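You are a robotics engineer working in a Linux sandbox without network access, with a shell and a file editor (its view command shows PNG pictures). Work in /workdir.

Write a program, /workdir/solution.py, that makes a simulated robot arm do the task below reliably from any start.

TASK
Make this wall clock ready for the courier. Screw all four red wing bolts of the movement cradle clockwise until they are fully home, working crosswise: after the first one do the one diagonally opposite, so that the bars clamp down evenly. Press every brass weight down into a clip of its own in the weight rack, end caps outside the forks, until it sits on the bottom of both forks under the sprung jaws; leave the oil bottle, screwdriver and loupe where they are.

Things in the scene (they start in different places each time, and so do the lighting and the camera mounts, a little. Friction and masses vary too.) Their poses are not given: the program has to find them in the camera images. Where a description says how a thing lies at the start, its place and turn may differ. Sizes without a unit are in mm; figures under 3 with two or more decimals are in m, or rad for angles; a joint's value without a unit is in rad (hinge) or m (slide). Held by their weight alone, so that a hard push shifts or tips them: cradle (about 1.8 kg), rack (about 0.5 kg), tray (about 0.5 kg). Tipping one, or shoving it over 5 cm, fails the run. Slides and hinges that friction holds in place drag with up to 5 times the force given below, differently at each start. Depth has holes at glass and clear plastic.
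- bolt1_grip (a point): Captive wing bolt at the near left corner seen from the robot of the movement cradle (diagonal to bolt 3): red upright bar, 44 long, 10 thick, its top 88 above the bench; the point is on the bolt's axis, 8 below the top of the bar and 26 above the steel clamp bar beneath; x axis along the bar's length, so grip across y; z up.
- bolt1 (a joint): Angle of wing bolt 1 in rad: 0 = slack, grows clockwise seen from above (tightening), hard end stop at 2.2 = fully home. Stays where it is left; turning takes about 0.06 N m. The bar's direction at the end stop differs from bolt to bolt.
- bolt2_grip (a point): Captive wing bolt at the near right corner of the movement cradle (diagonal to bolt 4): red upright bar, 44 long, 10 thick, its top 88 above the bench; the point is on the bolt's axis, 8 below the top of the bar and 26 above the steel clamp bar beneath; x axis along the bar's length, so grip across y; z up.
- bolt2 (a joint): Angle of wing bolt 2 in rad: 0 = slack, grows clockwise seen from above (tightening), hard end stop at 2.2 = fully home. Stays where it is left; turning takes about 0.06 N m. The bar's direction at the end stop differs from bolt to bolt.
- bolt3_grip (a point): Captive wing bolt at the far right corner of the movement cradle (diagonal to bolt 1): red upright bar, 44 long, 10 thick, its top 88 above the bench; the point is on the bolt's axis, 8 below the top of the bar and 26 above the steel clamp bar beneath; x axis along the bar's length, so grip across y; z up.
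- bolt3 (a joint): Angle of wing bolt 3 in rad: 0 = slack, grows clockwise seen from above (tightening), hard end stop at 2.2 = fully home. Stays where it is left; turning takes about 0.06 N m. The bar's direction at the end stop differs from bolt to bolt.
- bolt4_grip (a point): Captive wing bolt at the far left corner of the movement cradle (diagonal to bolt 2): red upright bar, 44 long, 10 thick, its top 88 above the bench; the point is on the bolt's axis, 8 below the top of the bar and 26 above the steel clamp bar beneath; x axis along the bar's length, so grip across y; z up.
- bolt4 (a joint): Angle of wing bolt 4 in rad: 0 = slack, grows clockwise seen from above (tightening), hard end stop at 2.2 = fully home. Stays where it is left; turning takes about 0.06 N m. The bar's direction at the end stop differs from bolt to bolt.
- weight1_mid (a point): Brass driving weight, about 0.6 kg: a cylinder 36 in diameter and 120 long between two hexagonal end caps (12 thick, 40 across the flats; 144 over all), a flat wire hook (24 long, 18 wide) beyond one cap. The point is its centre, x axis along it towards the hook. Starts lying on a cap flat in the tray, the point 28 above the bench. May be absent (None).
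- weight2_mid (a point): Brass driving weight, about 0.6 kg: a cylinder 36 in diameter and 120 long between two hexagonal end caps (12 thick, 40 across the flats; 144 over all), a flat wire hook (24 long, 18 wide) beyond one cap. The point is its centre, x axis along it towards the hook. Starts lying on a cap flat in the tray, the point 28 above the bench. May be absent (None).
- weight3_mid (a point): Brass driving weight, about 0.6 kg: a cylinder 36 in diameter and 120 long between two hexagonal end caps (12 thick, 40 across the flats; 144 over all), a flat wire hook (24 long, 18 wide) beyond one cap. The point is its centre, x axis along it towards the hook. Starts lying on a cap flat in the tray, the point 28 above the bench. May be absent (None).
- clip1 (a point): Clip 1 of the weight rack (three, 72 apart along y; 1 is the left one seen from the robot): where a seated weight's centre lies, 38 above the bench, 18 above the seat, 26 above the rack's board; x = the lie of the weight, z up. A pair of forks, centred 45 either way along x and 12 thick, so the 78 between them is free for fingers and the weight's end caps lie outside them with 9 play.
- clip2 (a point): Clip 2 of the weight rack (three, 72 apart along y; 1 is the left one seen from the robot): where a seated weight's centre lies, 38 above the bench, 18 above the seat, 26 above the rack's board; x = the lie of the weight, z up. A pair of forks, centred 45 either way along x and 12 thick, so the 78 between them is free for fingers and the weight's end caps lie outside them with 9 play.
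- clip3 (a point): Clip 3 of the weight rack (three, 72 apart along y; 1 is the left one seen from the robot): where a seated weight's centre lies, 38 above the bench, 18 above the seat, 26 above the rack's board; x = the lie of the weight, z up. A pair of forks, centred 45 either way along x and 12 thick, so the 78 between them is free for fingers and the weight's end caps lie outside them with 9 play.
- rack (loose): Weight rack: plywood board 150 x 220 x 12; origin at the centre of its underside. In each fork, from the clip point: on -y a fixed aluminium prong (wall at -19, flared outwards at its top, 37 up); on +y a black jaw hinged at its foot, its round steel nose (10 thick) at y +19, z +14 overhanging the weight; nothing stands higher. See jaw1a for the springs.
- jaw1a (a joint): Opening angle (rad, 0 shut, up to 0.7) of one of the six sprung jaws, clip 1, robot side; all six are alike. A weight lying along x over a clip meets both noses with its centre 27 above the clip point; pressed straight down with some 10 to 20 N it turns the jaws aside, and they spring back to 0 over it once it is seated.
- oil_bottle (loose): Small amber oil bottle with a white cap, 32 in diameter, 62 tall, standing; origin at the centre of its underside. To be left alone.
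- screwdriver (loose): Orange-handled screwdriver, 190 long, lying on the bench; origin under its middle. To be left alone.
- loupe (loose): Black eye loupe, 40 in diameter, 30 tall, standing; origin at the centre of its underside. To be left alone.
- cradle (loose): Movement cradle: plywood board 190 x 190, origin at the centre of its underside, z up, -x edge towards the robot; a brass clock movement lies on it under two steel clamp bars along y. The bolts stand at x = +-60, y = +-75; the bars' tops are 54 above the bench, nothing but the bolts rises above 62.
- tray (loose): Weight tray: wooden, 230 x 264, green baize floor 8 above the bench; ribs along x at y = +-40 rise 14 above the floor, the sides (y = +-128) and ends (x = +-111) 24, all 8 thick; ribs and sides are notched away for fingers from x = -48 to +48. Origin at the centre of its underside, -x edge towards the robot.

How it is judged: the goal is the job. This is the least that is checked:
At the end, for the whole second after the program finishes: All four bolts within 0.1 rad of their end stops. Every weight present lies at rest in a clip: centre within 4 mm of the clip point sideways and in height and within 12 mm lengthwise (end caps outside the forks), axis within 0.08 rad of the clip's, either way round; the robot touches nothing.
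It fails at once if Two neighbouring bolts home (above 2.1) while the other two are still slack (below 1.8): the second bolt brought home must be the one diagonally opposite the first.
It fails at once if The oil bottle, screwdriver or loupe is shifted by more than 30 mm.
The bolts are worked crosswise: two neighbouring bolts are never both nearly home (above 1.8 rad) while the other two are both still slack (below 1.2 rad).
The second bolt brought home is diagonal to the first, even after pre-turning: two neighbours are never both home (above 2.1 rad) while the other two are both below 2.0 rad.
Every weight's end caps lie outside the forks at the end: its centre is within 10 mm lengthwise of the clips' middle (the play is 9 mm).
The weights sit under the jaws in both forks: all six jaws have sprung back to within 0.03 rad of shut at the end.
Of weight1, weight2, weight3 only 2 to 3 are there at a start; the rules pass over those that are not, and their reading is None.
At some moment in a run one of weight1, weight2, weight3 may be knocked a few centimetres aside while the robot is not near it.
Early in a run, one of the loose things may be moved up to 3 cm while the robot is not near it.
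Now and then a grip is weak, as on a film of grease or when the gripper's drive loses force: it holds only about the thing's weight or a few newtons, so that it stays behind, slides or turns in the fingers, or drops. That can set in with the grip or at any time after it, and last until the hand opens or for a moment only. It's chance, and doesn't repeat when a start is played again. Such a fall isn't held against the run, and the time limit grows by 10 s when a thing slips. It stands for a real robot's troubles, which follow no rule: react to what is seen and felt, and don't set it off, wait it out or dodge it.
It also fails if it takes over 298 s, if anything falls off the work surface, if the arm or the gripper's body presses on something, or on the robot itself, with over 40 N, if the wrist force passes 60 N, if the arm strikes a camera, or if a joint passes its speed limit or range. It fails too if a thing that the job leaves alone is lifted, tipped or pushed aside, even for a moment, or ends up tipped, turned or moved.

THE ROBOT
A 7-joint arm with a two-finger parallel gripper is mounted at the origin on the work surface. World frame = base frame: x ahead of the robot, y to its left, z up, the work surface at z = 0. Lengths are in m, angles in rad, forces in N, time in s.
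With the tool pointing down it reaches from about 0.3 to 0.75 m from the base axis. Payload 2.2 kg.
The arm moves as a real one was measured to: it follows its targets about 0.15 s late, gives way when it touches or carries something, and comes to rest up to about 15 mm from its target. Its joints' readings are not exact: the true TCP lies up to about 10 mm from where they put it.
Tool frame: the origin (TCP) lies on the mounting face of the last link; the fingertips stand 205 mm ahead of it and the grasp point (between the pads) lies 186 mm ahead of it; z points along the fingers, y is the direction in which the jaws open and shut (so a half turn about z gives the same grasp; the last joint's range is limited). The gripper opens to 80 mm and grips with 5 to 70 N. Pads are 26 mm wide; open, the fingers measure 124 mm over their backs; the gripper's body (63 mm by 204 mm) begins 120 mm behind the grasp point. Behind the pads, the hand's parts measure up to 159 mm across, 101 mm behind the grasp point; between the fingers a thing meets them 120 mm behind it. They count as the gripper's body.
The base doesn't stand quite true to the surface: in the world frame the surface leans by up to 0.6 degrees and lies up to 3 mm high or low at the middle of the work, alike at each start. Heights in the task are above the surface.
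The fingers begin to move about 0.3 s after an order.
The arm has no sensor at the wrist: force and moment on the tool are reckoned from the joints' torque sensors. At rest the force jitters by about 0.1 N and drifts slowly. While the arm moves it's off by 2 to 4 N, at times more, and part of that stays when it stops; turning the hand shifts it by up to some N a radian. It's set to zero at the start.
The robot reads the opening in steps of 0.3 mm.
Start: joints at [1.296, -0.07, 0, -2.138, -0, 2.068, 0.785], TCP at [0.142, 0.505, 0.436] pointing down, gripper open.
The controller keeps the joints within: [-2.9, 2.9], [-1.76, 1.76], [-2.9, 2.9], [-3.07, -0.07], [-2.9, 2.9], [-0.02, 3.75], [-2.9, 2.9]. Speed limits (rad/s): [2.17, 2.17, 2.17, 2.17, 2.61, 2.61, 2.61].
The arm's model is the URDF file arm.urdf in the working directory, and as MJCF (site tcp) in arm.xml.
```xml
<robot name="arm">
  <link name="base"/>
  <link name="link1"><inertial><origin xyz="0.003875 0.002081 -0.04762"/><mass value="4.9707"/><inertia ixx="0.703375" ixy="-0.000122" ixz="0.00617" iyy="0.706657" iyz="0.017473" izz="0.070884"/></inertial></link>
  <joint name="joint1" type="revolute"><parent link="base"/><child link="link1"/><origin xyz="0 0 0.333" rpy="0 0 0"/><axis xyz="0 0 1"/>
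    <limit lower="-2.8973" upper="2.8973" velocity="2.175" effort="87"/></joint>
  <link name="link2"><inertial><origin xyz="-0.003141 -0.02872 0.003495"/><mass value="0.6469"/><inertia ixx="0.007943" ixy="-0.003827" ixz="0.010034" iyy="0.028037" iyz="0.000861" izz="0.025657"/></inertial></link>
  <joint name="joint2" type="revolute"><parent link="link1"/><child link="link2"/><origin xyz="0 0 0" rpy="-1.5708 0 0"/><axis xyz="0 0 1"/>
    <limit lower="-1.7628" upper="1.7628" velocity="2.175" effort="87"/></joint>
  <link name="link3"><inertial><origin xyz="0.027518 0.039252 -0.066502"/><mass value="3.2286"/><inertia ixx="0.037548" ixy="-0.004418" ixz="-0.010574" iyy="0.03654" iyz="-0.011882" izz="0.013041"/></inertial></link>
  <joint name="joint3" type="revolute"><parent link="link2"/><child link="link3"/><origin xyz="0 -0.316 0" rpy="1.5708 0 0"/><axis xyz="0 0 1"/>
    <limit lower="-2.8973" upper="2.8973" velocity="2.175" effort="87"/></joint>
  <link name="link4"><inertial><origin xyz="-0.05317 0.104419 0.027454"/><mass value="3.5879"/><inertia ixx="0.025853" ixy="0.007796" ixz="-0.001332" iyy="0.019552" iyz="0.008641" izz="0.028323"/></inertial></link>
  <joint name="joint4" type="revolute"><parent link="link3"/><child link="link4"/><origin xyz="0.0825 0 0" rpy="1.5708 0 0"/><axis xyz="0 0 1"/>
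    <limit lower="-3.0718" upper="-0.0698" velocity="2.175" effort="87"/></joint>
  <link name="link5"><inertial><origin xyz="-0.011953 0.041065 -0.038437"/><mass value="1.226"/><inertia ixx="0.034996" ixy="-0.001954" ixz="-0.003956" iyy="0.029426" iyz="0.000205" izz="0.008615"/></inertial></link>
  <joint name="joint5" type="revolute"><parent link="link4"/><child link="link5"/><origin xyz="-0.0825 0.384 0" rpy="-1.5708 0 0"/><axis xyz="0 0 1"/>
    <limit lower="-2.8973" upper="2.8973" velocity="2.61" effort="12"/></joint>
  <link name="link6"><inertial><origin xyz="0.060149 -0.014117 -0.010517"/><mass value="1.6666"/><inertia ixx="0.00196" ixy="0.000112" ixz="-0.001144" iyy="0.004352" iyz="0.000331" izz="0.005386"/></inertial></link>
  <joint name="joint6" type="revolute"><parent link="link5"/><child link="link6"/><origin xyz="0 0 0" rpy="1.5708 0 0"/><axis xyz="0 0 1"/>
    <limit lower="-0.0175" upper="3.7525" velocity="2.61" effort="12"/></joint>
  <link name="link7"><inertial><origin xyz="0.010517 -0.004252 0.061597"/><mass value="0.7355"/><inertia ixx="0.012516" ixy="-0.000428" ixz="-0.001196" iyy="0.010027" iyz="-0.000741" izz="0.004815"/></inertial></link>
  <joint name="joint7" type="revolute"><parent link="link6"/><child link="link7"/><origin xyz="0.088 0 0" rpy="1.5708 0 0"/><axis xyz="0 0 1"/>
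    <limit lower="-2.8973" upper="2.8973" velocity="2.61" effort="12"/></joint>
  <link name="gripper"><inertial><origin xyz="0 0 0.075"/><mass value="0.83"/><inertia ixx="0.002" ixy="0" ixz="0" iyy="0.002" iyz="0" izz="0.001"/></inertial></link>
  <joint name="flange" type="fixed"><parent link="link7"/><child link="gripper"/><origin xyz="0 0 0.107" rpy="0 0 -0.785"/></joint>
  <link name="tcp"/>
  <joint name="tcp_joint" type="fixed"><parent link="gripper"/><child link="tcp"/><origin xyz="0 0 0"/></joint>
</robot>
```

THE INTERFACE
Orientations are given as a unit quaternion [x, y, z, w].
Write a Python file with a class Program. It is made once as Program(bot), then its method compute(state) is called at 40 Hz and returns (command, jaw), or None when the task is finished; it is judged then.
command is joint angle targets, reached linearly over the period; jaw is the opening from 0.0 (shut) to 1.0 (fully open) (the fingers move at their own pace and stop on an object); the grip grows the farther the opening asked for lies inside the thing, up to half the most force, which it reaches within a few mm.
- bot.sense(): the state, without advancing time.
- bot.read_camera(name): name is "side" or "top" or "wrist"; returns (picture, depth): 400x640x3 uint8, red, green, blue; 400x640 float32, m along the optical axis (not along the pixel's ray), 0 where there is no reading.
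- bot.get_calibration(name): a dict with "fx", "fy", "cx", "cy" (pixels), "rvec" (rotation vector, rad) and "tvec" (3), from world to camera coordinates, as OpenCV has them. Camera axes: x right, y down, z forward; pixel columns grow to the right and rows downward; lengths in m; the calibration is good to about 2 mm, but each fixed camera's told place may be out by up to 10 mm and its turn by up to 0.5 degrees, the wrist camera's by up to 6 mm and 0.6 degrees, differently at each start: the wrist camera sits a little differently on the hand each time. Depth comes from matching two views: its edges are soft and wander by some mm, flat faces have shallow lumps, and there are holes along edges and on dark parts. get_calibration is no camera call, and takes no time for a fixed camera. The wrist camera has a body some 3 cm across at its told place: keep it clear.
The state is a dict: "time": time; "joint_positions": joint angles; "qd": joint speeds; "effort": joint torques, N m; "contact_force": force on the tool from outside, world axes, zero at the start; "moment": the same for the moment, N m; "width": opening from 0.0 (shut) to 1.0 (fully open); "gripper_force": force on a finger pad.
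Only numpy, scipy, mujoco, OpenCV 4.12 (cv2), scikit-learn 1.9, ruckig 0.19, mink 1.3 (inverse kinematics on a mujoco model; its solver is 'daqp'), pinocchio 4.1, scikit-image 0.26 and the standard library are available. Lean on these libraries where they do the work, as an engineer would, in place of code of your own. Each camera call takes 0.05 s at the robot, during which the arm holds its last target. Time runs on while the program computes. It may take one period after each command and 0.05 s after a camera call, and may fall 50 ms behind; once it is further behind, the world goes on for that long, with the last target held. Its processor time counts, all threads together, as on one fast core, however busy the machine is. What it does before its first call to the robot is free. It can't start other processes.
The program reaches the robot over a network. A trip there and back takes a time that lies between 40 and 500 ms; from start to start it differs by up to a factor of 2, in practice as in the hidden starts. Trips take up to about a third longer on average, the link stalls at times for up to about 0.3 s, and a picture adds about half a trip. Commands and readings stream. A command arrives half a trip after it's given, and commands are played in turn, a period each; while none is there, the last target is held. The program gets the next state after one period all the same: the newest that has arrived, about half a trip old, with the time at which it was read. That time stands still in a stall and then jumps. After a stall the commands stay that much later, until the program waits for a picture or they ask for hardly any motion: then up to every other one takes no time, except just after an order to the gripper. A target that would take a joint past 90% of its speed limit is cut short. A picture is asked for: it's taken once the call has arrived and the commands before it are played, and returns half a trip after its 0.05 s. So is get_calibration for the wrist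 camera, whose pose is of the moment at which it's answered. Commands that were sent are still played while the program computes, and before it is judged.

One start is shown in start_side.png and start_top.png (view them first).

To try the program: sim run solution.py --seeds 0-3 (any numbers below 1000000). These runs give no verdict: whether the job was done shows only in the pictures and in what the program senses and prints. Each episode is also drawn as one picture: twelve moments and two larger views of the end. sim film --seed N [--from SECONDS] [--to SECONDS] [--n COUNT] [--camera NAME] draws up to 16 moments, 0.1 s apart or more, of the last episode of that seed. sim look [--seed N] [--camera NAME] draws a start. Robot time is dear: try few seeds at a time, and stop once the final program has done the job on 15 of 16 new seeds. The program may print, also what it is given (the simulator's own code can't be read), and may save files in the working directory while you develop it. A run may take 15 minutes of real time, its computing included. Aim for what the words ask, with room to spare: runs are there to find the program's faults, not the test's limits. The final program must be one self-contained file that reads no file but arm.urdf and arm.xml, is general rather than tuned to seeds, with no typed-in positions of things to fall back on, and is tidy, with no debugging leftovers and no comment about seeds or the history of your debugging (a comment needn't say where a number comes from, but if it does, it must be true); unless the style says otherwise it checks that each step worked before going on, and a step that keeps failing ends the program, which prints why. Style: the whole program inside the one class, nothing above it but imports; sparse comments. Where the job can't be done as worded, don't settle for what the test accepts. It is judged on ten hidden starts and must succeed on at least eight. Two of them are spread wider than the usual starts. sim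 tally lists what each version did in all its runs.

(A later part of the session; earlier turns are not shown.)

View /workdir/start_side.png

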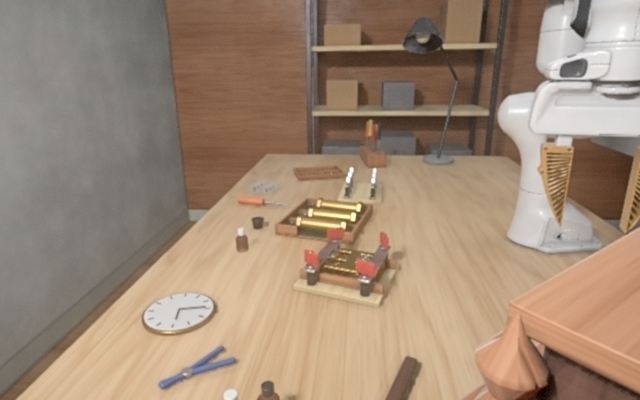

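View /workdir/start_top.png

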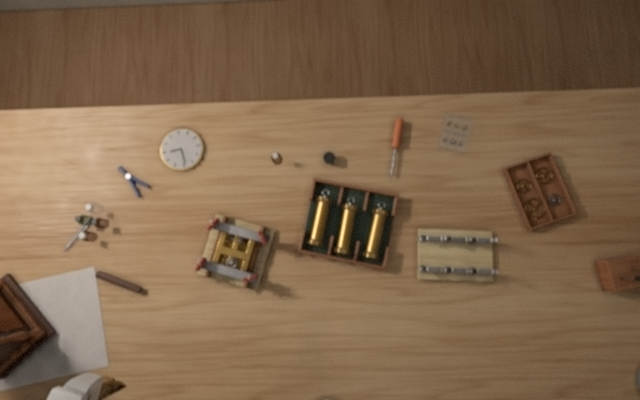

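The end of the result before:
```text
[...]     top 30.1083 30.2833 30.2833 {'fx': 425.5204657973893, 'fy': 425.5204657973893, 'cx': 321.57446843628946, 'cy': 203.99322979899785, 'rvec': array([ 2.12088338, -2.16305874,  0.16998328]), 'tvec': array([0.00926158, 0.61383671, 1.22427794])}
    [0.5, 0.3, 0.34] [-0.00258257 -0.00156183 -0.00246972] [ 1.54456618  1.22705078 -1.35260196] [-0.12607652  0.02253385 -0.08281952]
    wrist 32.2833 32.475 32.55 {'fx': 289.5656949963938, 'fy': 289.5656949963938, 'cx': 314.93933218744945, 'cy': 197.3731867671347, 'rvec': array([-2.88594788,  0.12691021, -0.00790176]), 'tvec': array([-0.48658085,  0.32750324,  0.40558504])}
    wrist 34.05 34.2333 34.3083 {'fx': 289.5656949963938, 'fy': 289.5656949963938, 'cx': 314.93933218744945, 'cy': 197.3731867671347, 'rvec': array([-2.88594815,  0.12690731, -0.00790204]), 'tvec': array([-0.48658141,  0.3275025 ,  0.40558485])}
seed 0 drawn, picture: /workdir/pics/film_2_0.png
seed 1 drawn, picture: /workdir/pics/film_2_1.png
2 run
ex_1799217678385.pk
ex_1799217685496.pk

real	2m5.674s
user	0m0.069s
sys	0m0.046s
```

```bash
cd /workdir; cat > dev/v.py <<'E'
import pickle,glob,cv2,numpy as np
sh,log=pickle.load(open(sorted(glob.glob('data/ex_*'))[0],'rb'))
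w=[s for s in sh if s['c']=='wrist']
def cloud(s):
    c=s['cal'];R=cv2.Rodrigues(np.array(c['rvec']))[0];v,u=np.mgrid[:400,:640];d=s['d']
    P=np.stack([(u-c['cx'])/c['fx']*d,(v-c['cy'])/c['fy']*d,d],-1)
    return (P-c['tvec'])@R
def pair(s):
    z=cloud(s)[...,2];h=cv2.applyColorMap(np.clip((z+.02)/.12*255,0,255).astype(np.uint8),cv2.COLORMAP_TURBO);h[s['d']==0]=0
    return np.hstack([s['im'][...,::-1],h])
if __name__=='__main__':
  cv2.imwrite('pics/a.png',np.vstack([pair(s) for s in w[1:5]]))
  cv2.imwrite('pics/b.png',np.vstack([pair(s) for s in w[6:10]]))
  cv2.imwrite('pics/c.png',np.vstack([pair(s) for s in sh[:2]+[w[10],w[5]]]))
E
python dev/v.py
```

View /workdir/pics/a.png

View /workdir/pics/b.png

View /workdir/pics/c.png

View /workdir/pics/film_2_0.png

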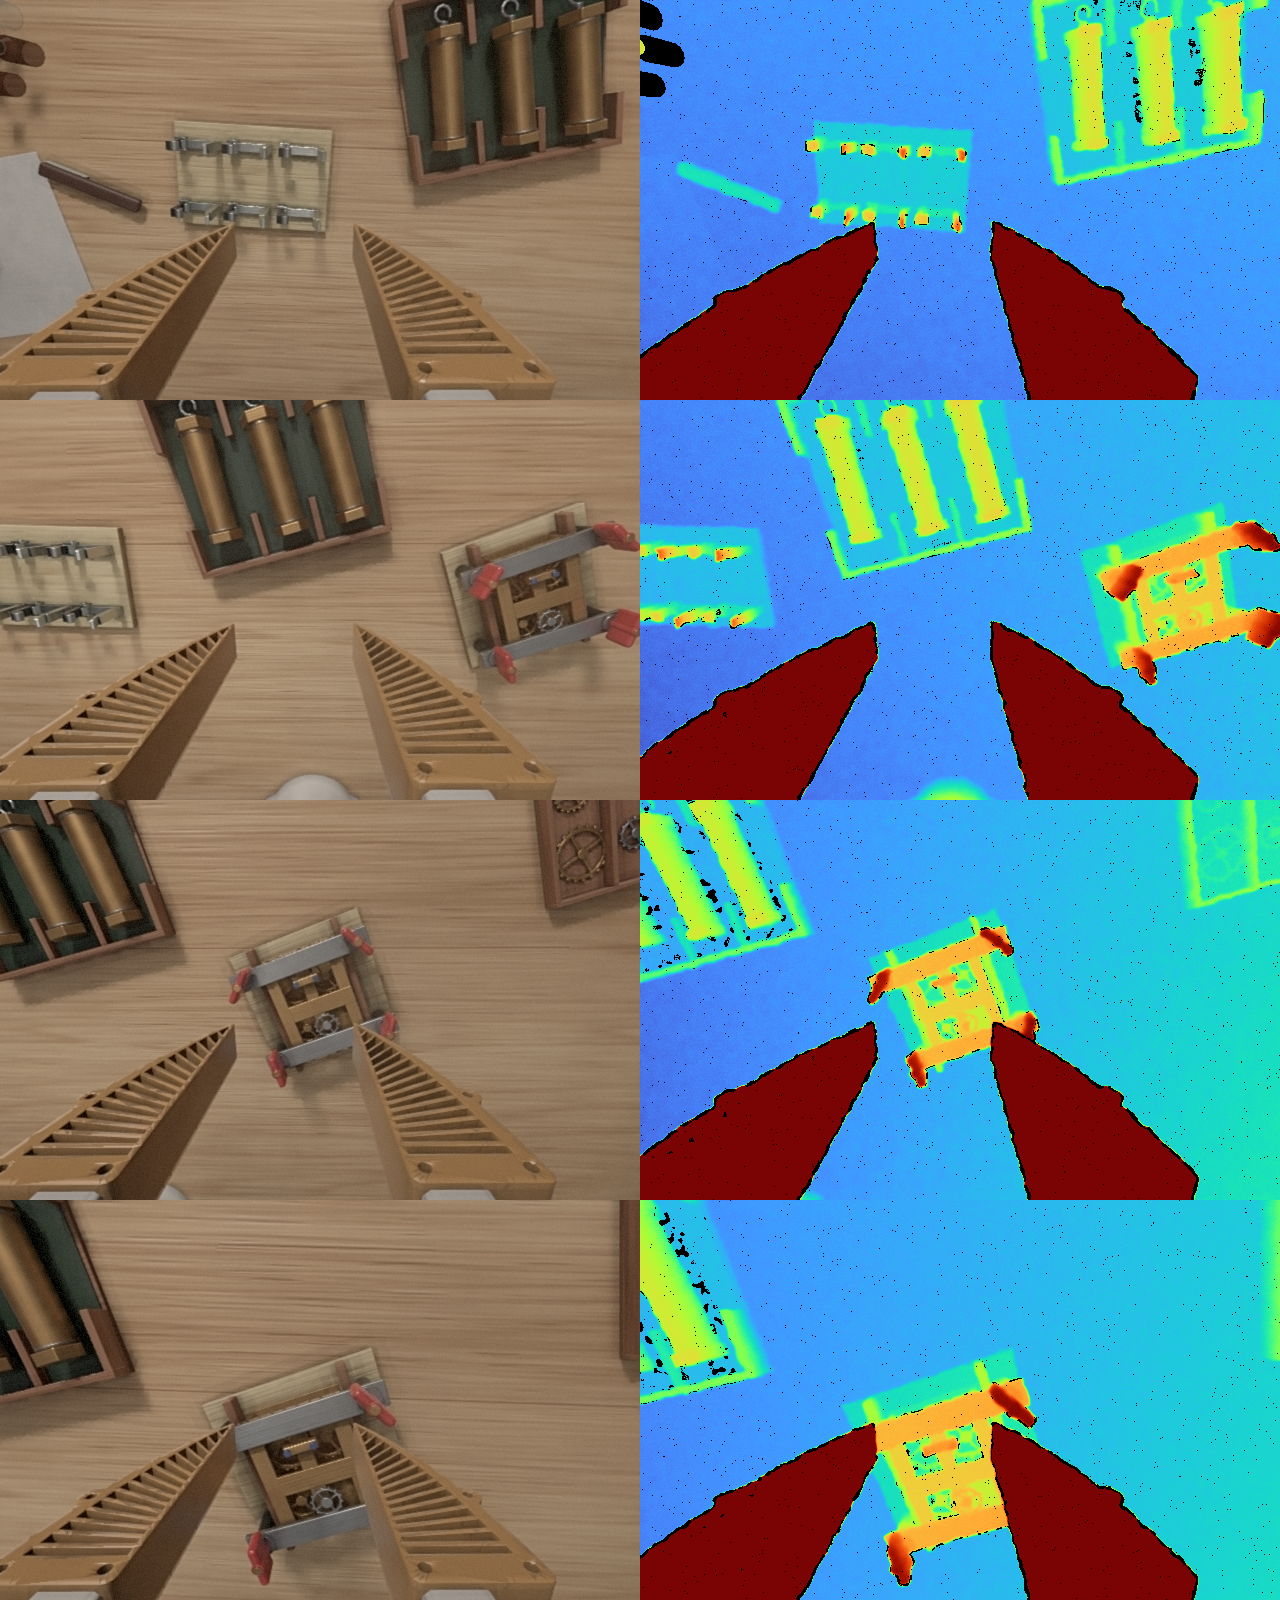

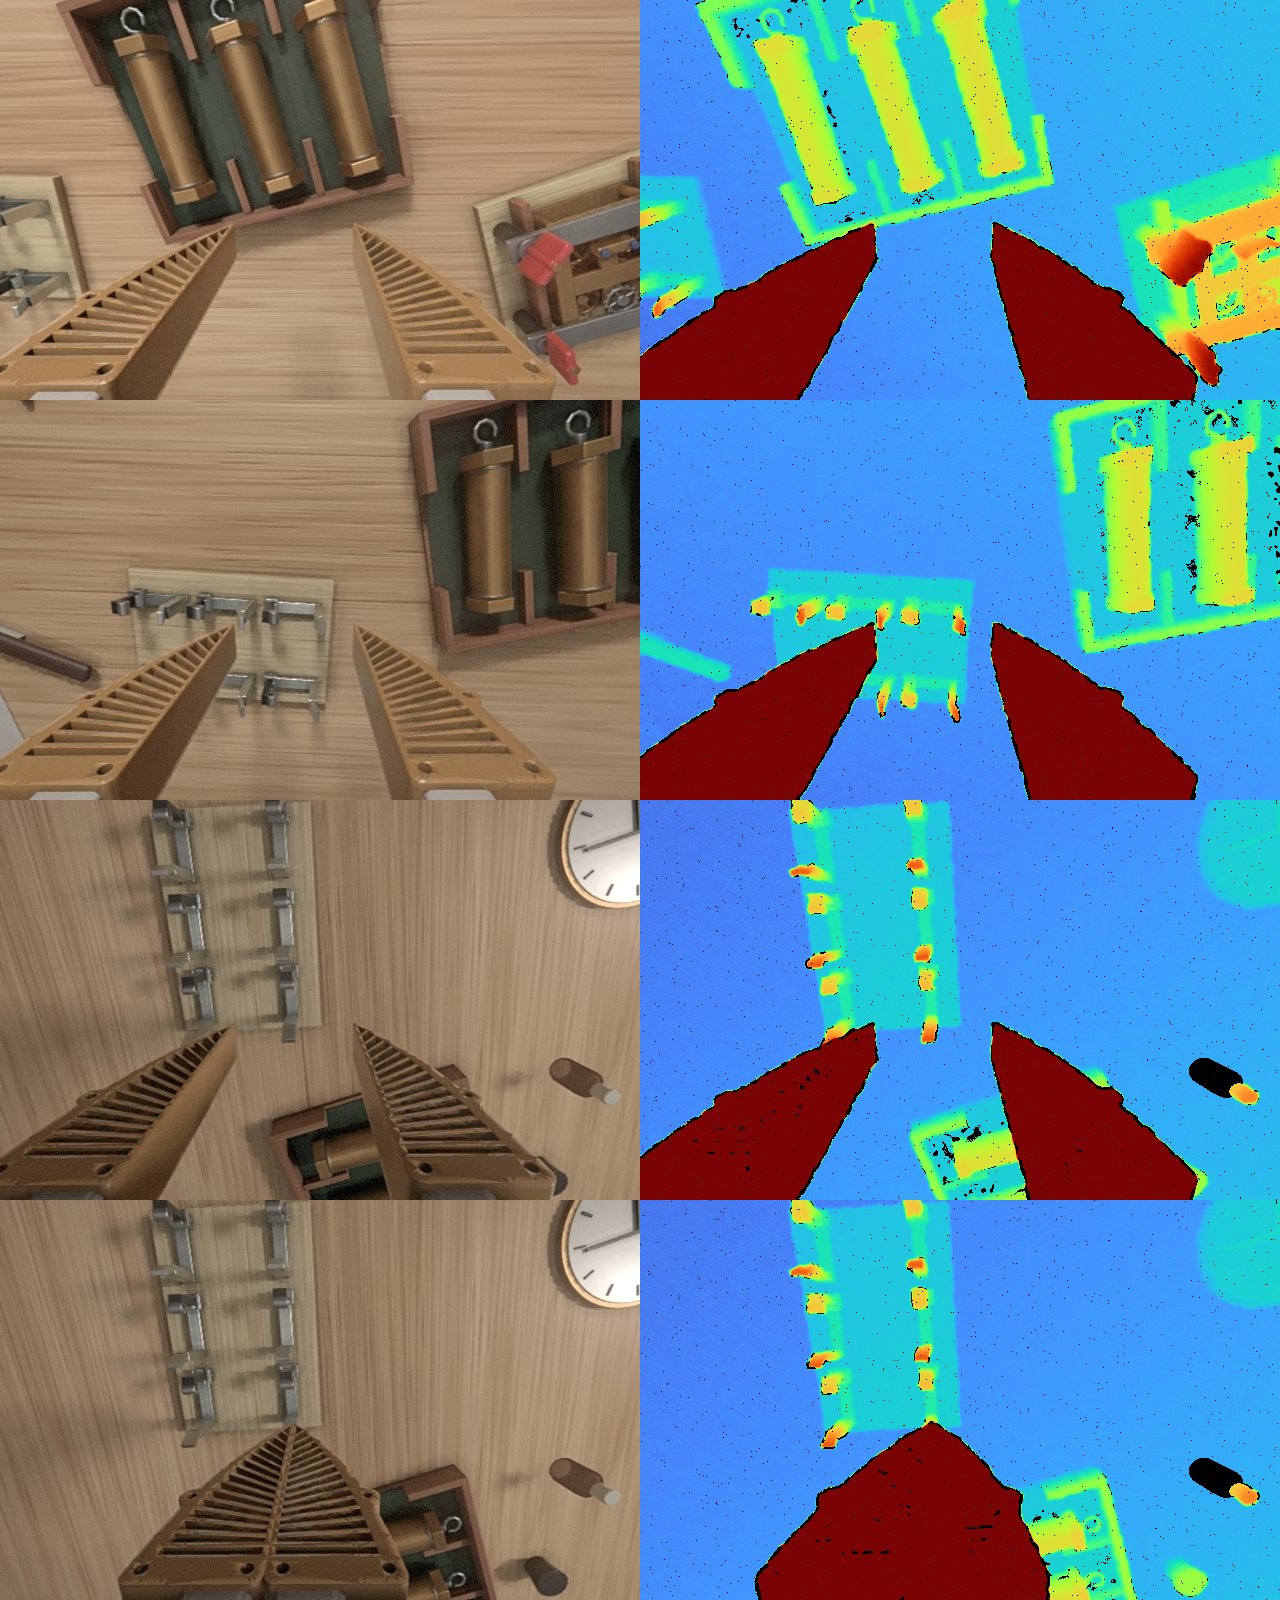

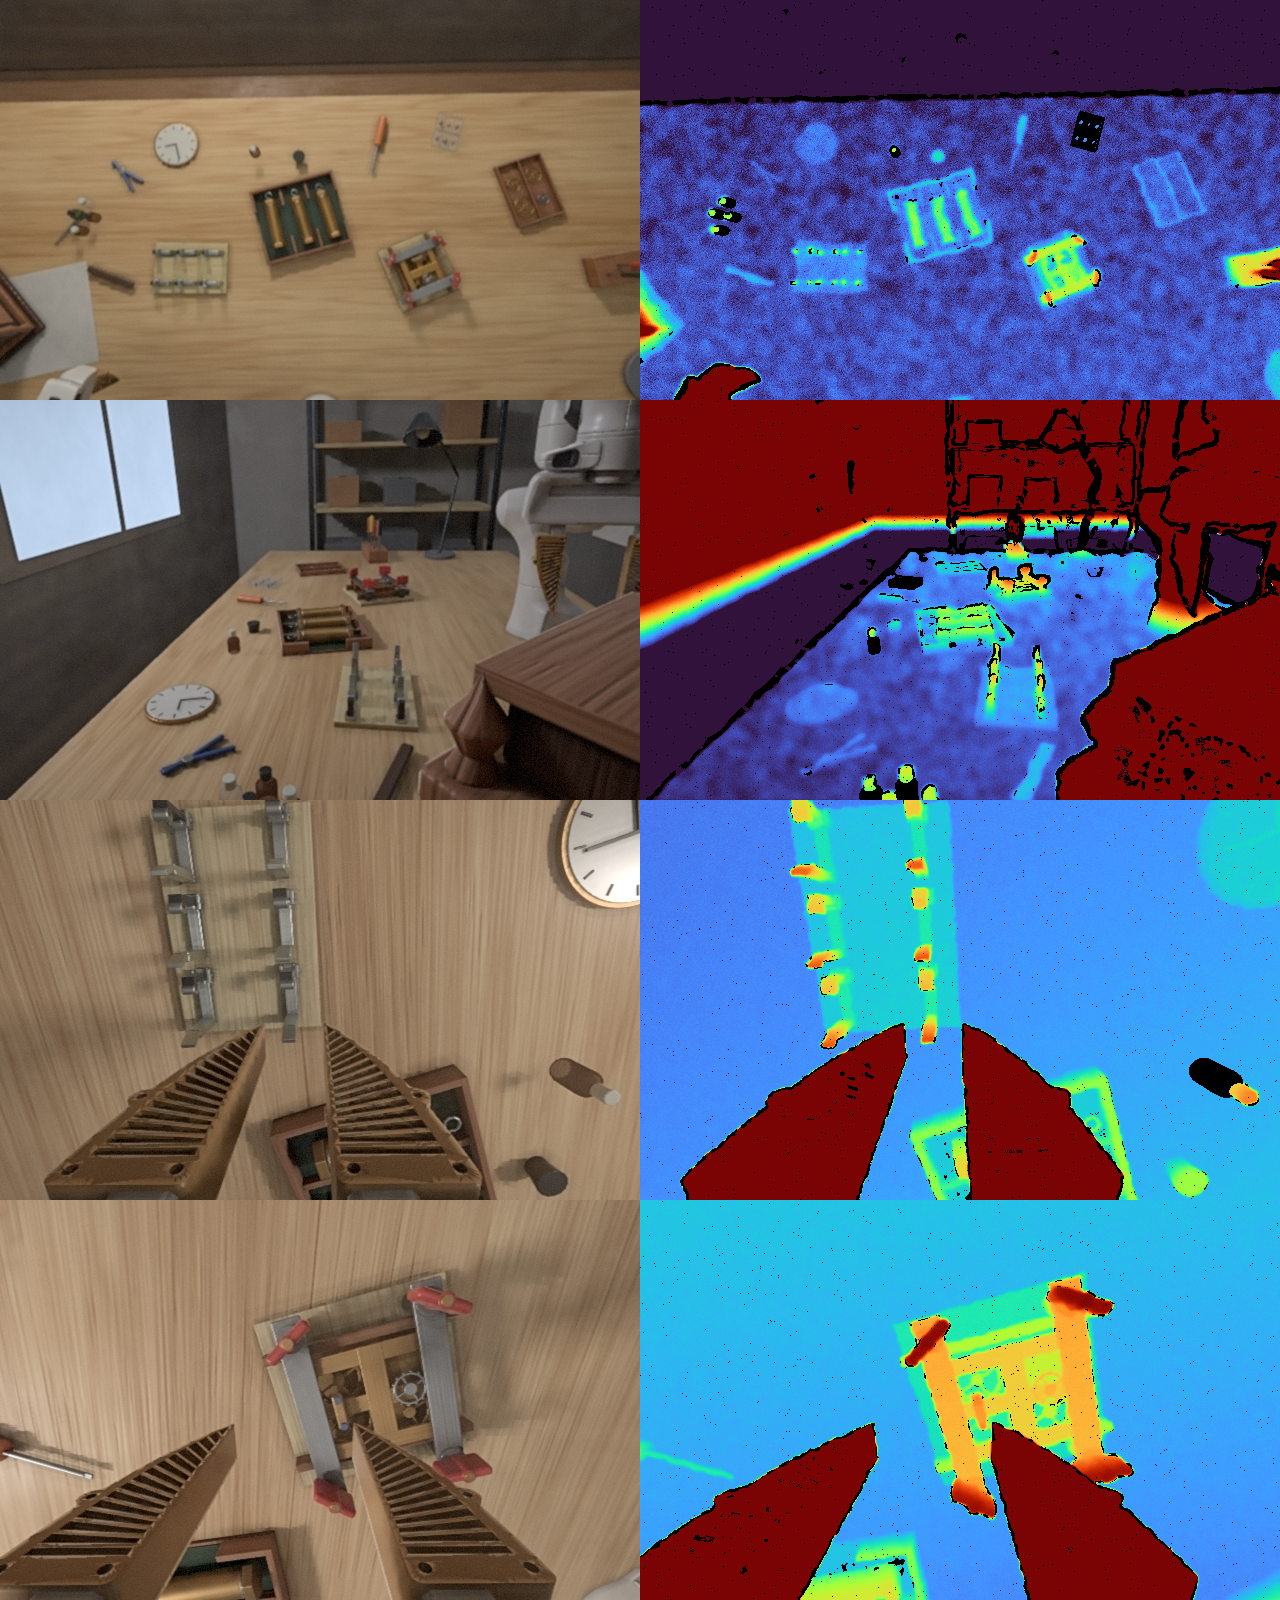

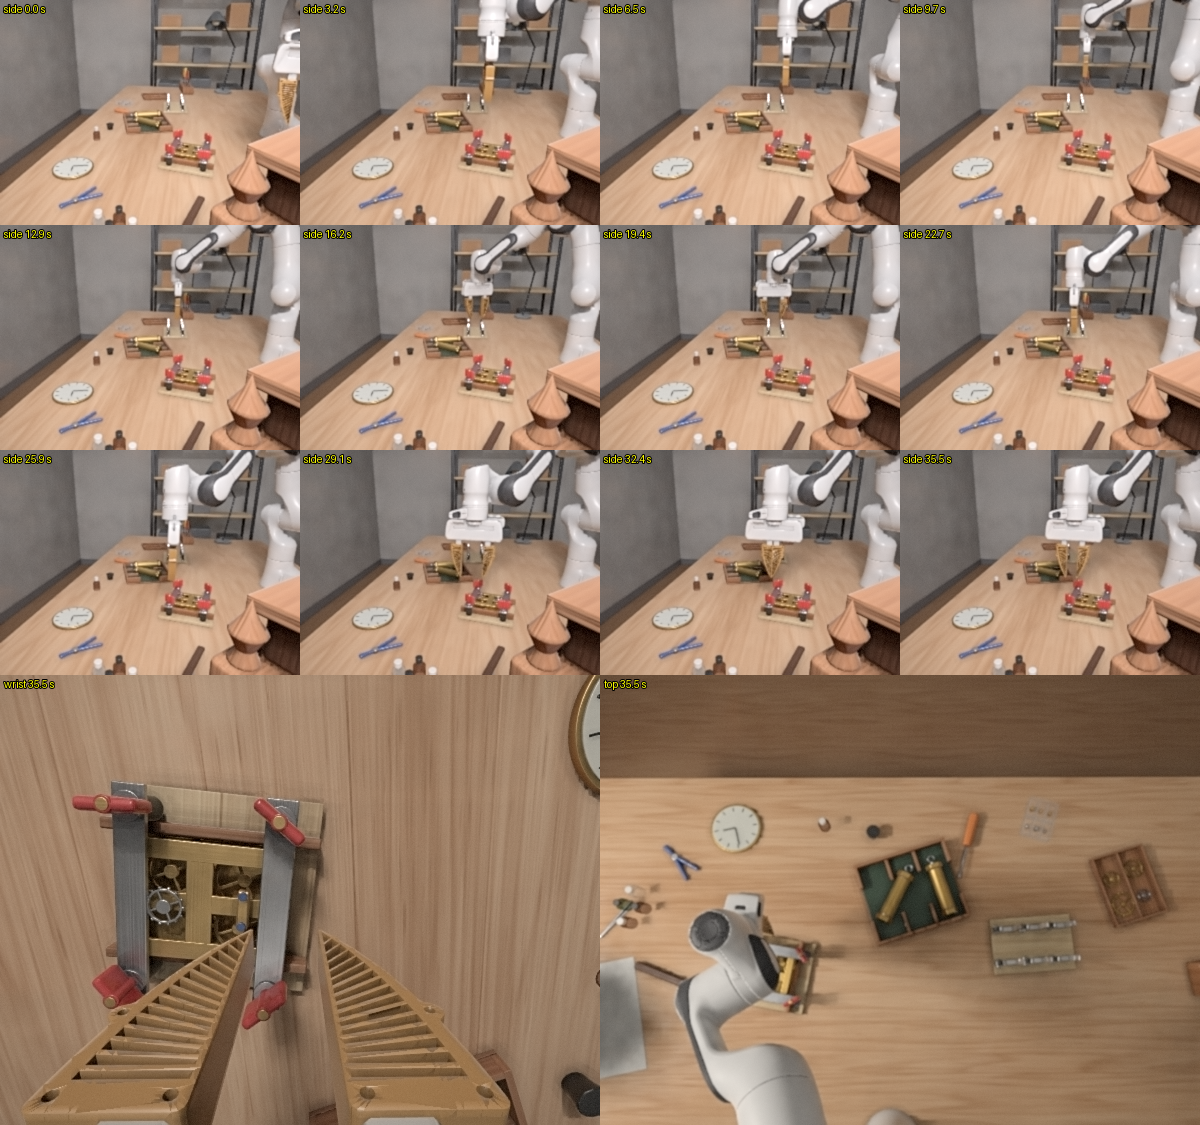

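```bash
cd /workdir; cat > dev/an.py <<'E'
import pickle,glob,cv2,numpy as np,mujoco
from scipy.spatial.transform import Rotation as Rot
np.set_printoptions(precision=4,suppress=True,linewidth=160)
m=mujoco.MjModel.from_xml_path('arm.xml');d=mujoco.MjData(m)
def fk(q):
    d.qpos[:]=q;mujoco.mj_kinematics(m,d);return d.site_xpos[0].copy(),d.site_xmat[0].reshape(3,3).copy()
def cloud(s):
    c=s['cal'];R=cv2.Rodrigues(np.array(c['rvec']))[0];v,u=np.mgrid[:400,:640];d=s['d']
    P=np.stack([(u-c['cx'])/c['fx']*d,(v-c['cy'])/c['fy']*d,d],-1)
    return (P-c['tvec'])@R
def plane(P):
    P=P[np.abs(P[:,2])<.04];k=np.ones(len(P),bool)
    for t in (.02,.01,.005,.003,.002,.002):
        A=np.c_[P[:,:2],np.ones(len(P))];c=np.linalg.lstsq(A[k],P[k,2],rcond=None)[0];r=P[:,2]-A@c;k=np.abs(r)<t
    return c,r[k].std()
if __name__=='__main__':
 for f in sorted(glob.glob('data/ex_*')):
  sh,log=pickle.load(open(f,'rb'))
  ims=[]
  for s in sh:
    if s['c']!='wrist':continue
    c=s['cal'];R=cv2.Rodrigues(np.array(c['rvec']))[0];pc=-R.T@c['tvec'];p,Rt=fk(s['st']['joint_positions'])
    P=cloud(s);pl,sd=plane(P[s['d']>0])
    print(Rt.T@(pc-p),Rot.from_matrix(Rt.T@R.T).as_euler('xyz'),p,'pl',pl[:2],round(pl@[p[0],p[1],1],4),round(sd,5),'tooltilt',Rt.T@np.r_[pl[:2],0], s['st']['joint_positions']-s['q'])
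    T=(P-p)@Rt;k=(s['d']>0)&(T[...,2]<.22)
    ims.append((T[k],s['st']['width']))
  import matplotlib;matplotlib.use('Agg');import matplotlib.pyplot as plt
  fig,ax=plt.subplots(2,3,figsize=(18,12))
  for j,i in enumerate((2,-2,-1)):
    T,w=ims[i];ax[0,j].scatter(T[:,1],T[:,2],c=T[:,0],s=1,vmin=-.02,vmax=.02);ax[0,j].set_title(w);ax[0,j].grid();ax[1,j].scatter(T[:,0],T[:,2],c=T[:,1],s=1);ax[1,j].grid();ax[0,j].set_aspect(1);ax[1,j].set_aspect(1)
  plt.savefig('pics/f%s.png'%f[-6:-3])
E
python dev/an.py; ls pics
```

```text
[0.0781 0.0112 0.02  ] [-0.2677 -0.0005  1.5717] [0.1426 0.5058 0.4349] pl [ 0.006  -0.0009] 0.0017 0.00082 tooltilt [ 0.0008  0.006  -0.    ] [ 0.  0.  0. -0. -0. -0.  0.]
[0.0781 0.0112 0.0201] [-0.2678 -0.0004  1.5717] [0.448  0.298  0.4467] pl [ 0.0089 -0.0061] 0.0024 0.00084 tooltilt [0.0087 0.0064 0.0001] [ 0.0146 -0.0114 -0.0155 -0.0275  0.      0.039  -0.0264]
[0.0781 0.0112 0.0201] [-0.2678 -0.0005  1.5717] [0.4541 0.0006 0.4478] pl [ 0.0055 -0.0149] 0.0041 0.00082 tooltilt [ 0.0057  0.0149 -0.0001] [ 0.0162  0.0171 -0.0144  0.013   0.     -0.0056  0.0137]
[0.0781 0.0112 0.02  ] [-0.2678 -0.0005  1.5717] [ 0.448  -0.2984  0.447 ] pl [-0.0021 -0.0215] 0.0072 0.00081 tooltilt [-0.0018  0.0215  0.0001] [ 0.0144 -0.0068 -0.0138 -0.0173  0.      0.0166  0.0123]
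[0.0781 0.0112 0.0201] [-0.2678 -0.0005  1.5717] [ 0.4958 -0.3007  0.3383] pl [-0.0011 -0.0213] 0.0079 0.00073 tooltilt [-0.0017  0.0213 -0.0001] [-0.0051 -0.0045  0.0004 -0.0085  0.     -0.0076 -0.0286]
[0.0781 0.0112 0.0201] [-0.2678 -0.0005  1.5717] [ 0.496  -0.3003  0.3383] pl [ 0.0052 -0.0203] 0.0079 0.00073 tooltilt [ 0.0207 -0.0032 -0.0002] [-0.0044 -0.0045  0.0004 -0.0085  0.     -0.0076 -0.0279]
[0.0781 0.0112 0.02  ] [-0.2678 -0.0004  1.5717] [0.5044 0.0001 0.3365] pl [ 0.006  -0.0145] 0.0048 0.00073 tooltilt [ 0.0062  0.0144 -0.0001] [-0.0144  0.0214  0.0146  0.0224  0.     -0.0252  0.0144]
[0.0781 0.0112 0.0201] [-0.2678 -0.0005  1.5717] [0.4978 0.2976 0.3373] pl [ 0.0092 -0.0069] 0.0029 0.00073 tooltilt [0.0091 0.0071 0.0001] [-0.0148 -0.0084  0.0135 -0.0252  0.      0.039  -0.0262]
[0.0781 0.0112 0.0201] [-0.2678 -0.0005  1.5717] [0.4974 0.2984 0.3375] pl [ 0.0097 -0.0131] 0.0027 0.00073 tooltilt [-0.0122  0.0107 -0.    ] [-0.013  -0.0084  0.0133 -0.0247  0.      0.039   0.0139]
[0.0781 0.0112 0.0201] [-0.2678 -0.0005  1.5717] [0.4974 0.2984 0.3375] pl [ 0.0097 -0.0131] 0.0027 0.00072 tooltilt [-0.0122  0.0108 -0.    ] [-0.013  -0.0084  0.0133 -0.0247  0.      0.039   0.0139]
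[0.0781 0.0112 0.02  ] [-0.2678 -0.0005  1.5717] [0.4974 0.2984 0.3375] pl [ 0.0097 -0.0131] 0.0027 0.00073 tooltilt [-0.0123  0.0108 -0.    ] [-0.013  -0.0084  0.0133 -0.0247  0.      0.039   0.0139]
a.png
b.png
c.png
film_2_0.png
film_2_1.png
look_1.png
look_2.png
look_3.png
look_4.png
look_5.png
look_6.png
m.png
Traceback (most recent call last):
  File "/workdir/dev/an.py", line 27, in <module>
    import matplotlib;matplotlib.use('Agg');import matplotlib.pyplot as plt
    ^^^^^^^^^^^^^^^^^
ModuleNotFoundError: No module named 'matplotlib'
```

```bash
cd /workdir; python - <<'E'
import re
s=open('dev/an.py').read()
s=s[:s.index('  import matplotlib')]+'''  out=[]
  for j,i in enumerate((2,-2,-1)):
    T,w=ims[i];row=[]
    for a,b in ((1,0),(0,1)):
      W=600 if a==1 else 300
      im=np.zeros((500,W,3),np.uint8)
      for g in range(0,600,40): im[:,(g+W//2)%40+g:(g+W//2)%40+g+1]=60; im[g:g+1]=60
      col=cv2.applyColorMap(np.clip((T[:,b]+.02)/.04*255,0,255).astype(np.uint8)[:,None],cv2.COLORMAP_TURBO)[:,0]
      im[np.clip((T[:,2]-.1)*4000,0,499).astype(int),np.clip(T[:,a]*4000+W//2,0,W-1).astype(int)]=col
      row.append(im)
    out.append(np.hstack(row))
  cv2.imwrite('pics/f%s.png'%f[-6:-3],np.vstack(out))
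'''
open('dev/an.py','w').write(s)
E
python dev/an.py | cut -c 45-140; python -c "
import cv2,numpy as np
cv2.imwrite('pics/a.png',np.hstack([cv2.imread('pics/f385.png'),cv2.imread('pics/f496.png')]))"
```

View /workdir/pics/a.png

```text
717] [0.1426 0.5058 0.4349] pl [ 0.006  -0.0009] 0.0017 0.00082 tooltilt [ 0.0008  0.006  -0.   
717] [0.448  0.298  0.4467] pl [ 0.0089 -0.0061] 0.0024 0.00084 tooltilt [0.0087 0.0064 0.0001] 
717] [0.4541 0.0006 0.4478] pl [ 0.0055 -0.0149] 0.0041 0.00082 tooltilt [ 0.0057  0.0149 -0.000
717] [ 0.448  -0.2984  0.447 ] pl [-0.0021 -0.0215] 0.0072 0.00081 tooltilt [-0.0018  0.0215  0.
717] [ 0.4958 -0.3007  0.3383] pl [-0.0011 -0.0213] 0.0079 0.00073 tooltilt [-0.0017  0.0213 -0.
717] [ 0.496  -0.3003  0.3383] pl [ 0.0052 -0.0203] 0.0079 0.00073 tooltilt [ 0.0207 -0.0032 -0.
717] [0.5044 0.0001 0.3365] pl [ 0.006  -0.0145] 0.0048 0.00073 tooltilt [ 0.0062  0.0144 -0.000
717] [0.4978 0.2976 0.3373] pl [ 0.0092 -0.0069] 0.0029 0.00073 tooltilt [0.0091 0.0071 0.0001] 
717] [0.4974 0.2984 0.3375] pl [ 0.0097 -0.0131] 0.0027 0.00073 tooltilt [-0.0122  0.0107 -0.   
717] [0.4974 0.2984 0.3375] pl [ 0.0097 -0.0131] 0.0027 0.00072 tooltilt [-0.0122  0.0108 -0.   
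717] [0.4974 0.2984 0.3375] pl [ 0.0097 -0.0131] 0.0027 0.00073 tooltilt [-0.0123  0.0108 -0.   
717] [0.1426 0.5058 0.4349] pl [0.0004 0.0013] 0.002 0.00082 tooltilt [ 0.0014  0.     -0.    ] 
717] [0.448  0.298  0.4467] pl [ 0.0093 -0.0001] 0.0026 0.00084 tooltilt [0.0093 0.0003 0.0002] 
717] [0.4541 0.0006 0.4478] pl [ 0.0061 -0.009 ] 0.0044 0.00082 tooltilt [ 0.0062  0.0089 -0.000
717] [ 0.4478 -0.2983  0.4472] pl [-0.0013 -0.0155] 0.0076 0.00081 tooltilt [-0.0011  0.0155  0.
717] [ 0.4958 -0.3007  0.3382] pl [-0.0007 -0.0153] 0.0083 0.00072 tooltilt [-0.0011  0.0153 -0.
717] [ 0.496  -0.3004  0.3382] pl [ 0.0112 -0.0202] 0.0085 0.00073 tooltilt [ 0.0212 -0.0093 -0.
717] [0.5044 0.0001 0.3365] pl [ 0.0066 -0.0086] 0.0052 0.00072 tooltilt [ 0.0067  0.0085 -0.000
717] [0.4976 0.298  0.3373] pl [ 0.0095 -0.0008] 0.0033 0.00074 tooltilt [0.0095 0.001  0.0002] 
717] [0.4977 0.2981 0.3375] pl [ 0.0037 -0.012 ] 0.0033 0.00073 tooltilt [-0.0117  0.0047 -0.000
717] [0.4977 0.2981 0.3375] pl [ 0.0038 -0.012 ] 0.0033 0.00073 tooltilt [-0.0116  0.0048 -0.000
717] [0.4977 0.2981 0.3375] pl [ 0.0037 -0.0121] 0.0033 0.00073 tooltilt [-0.0117  0.0047 -0.000
```

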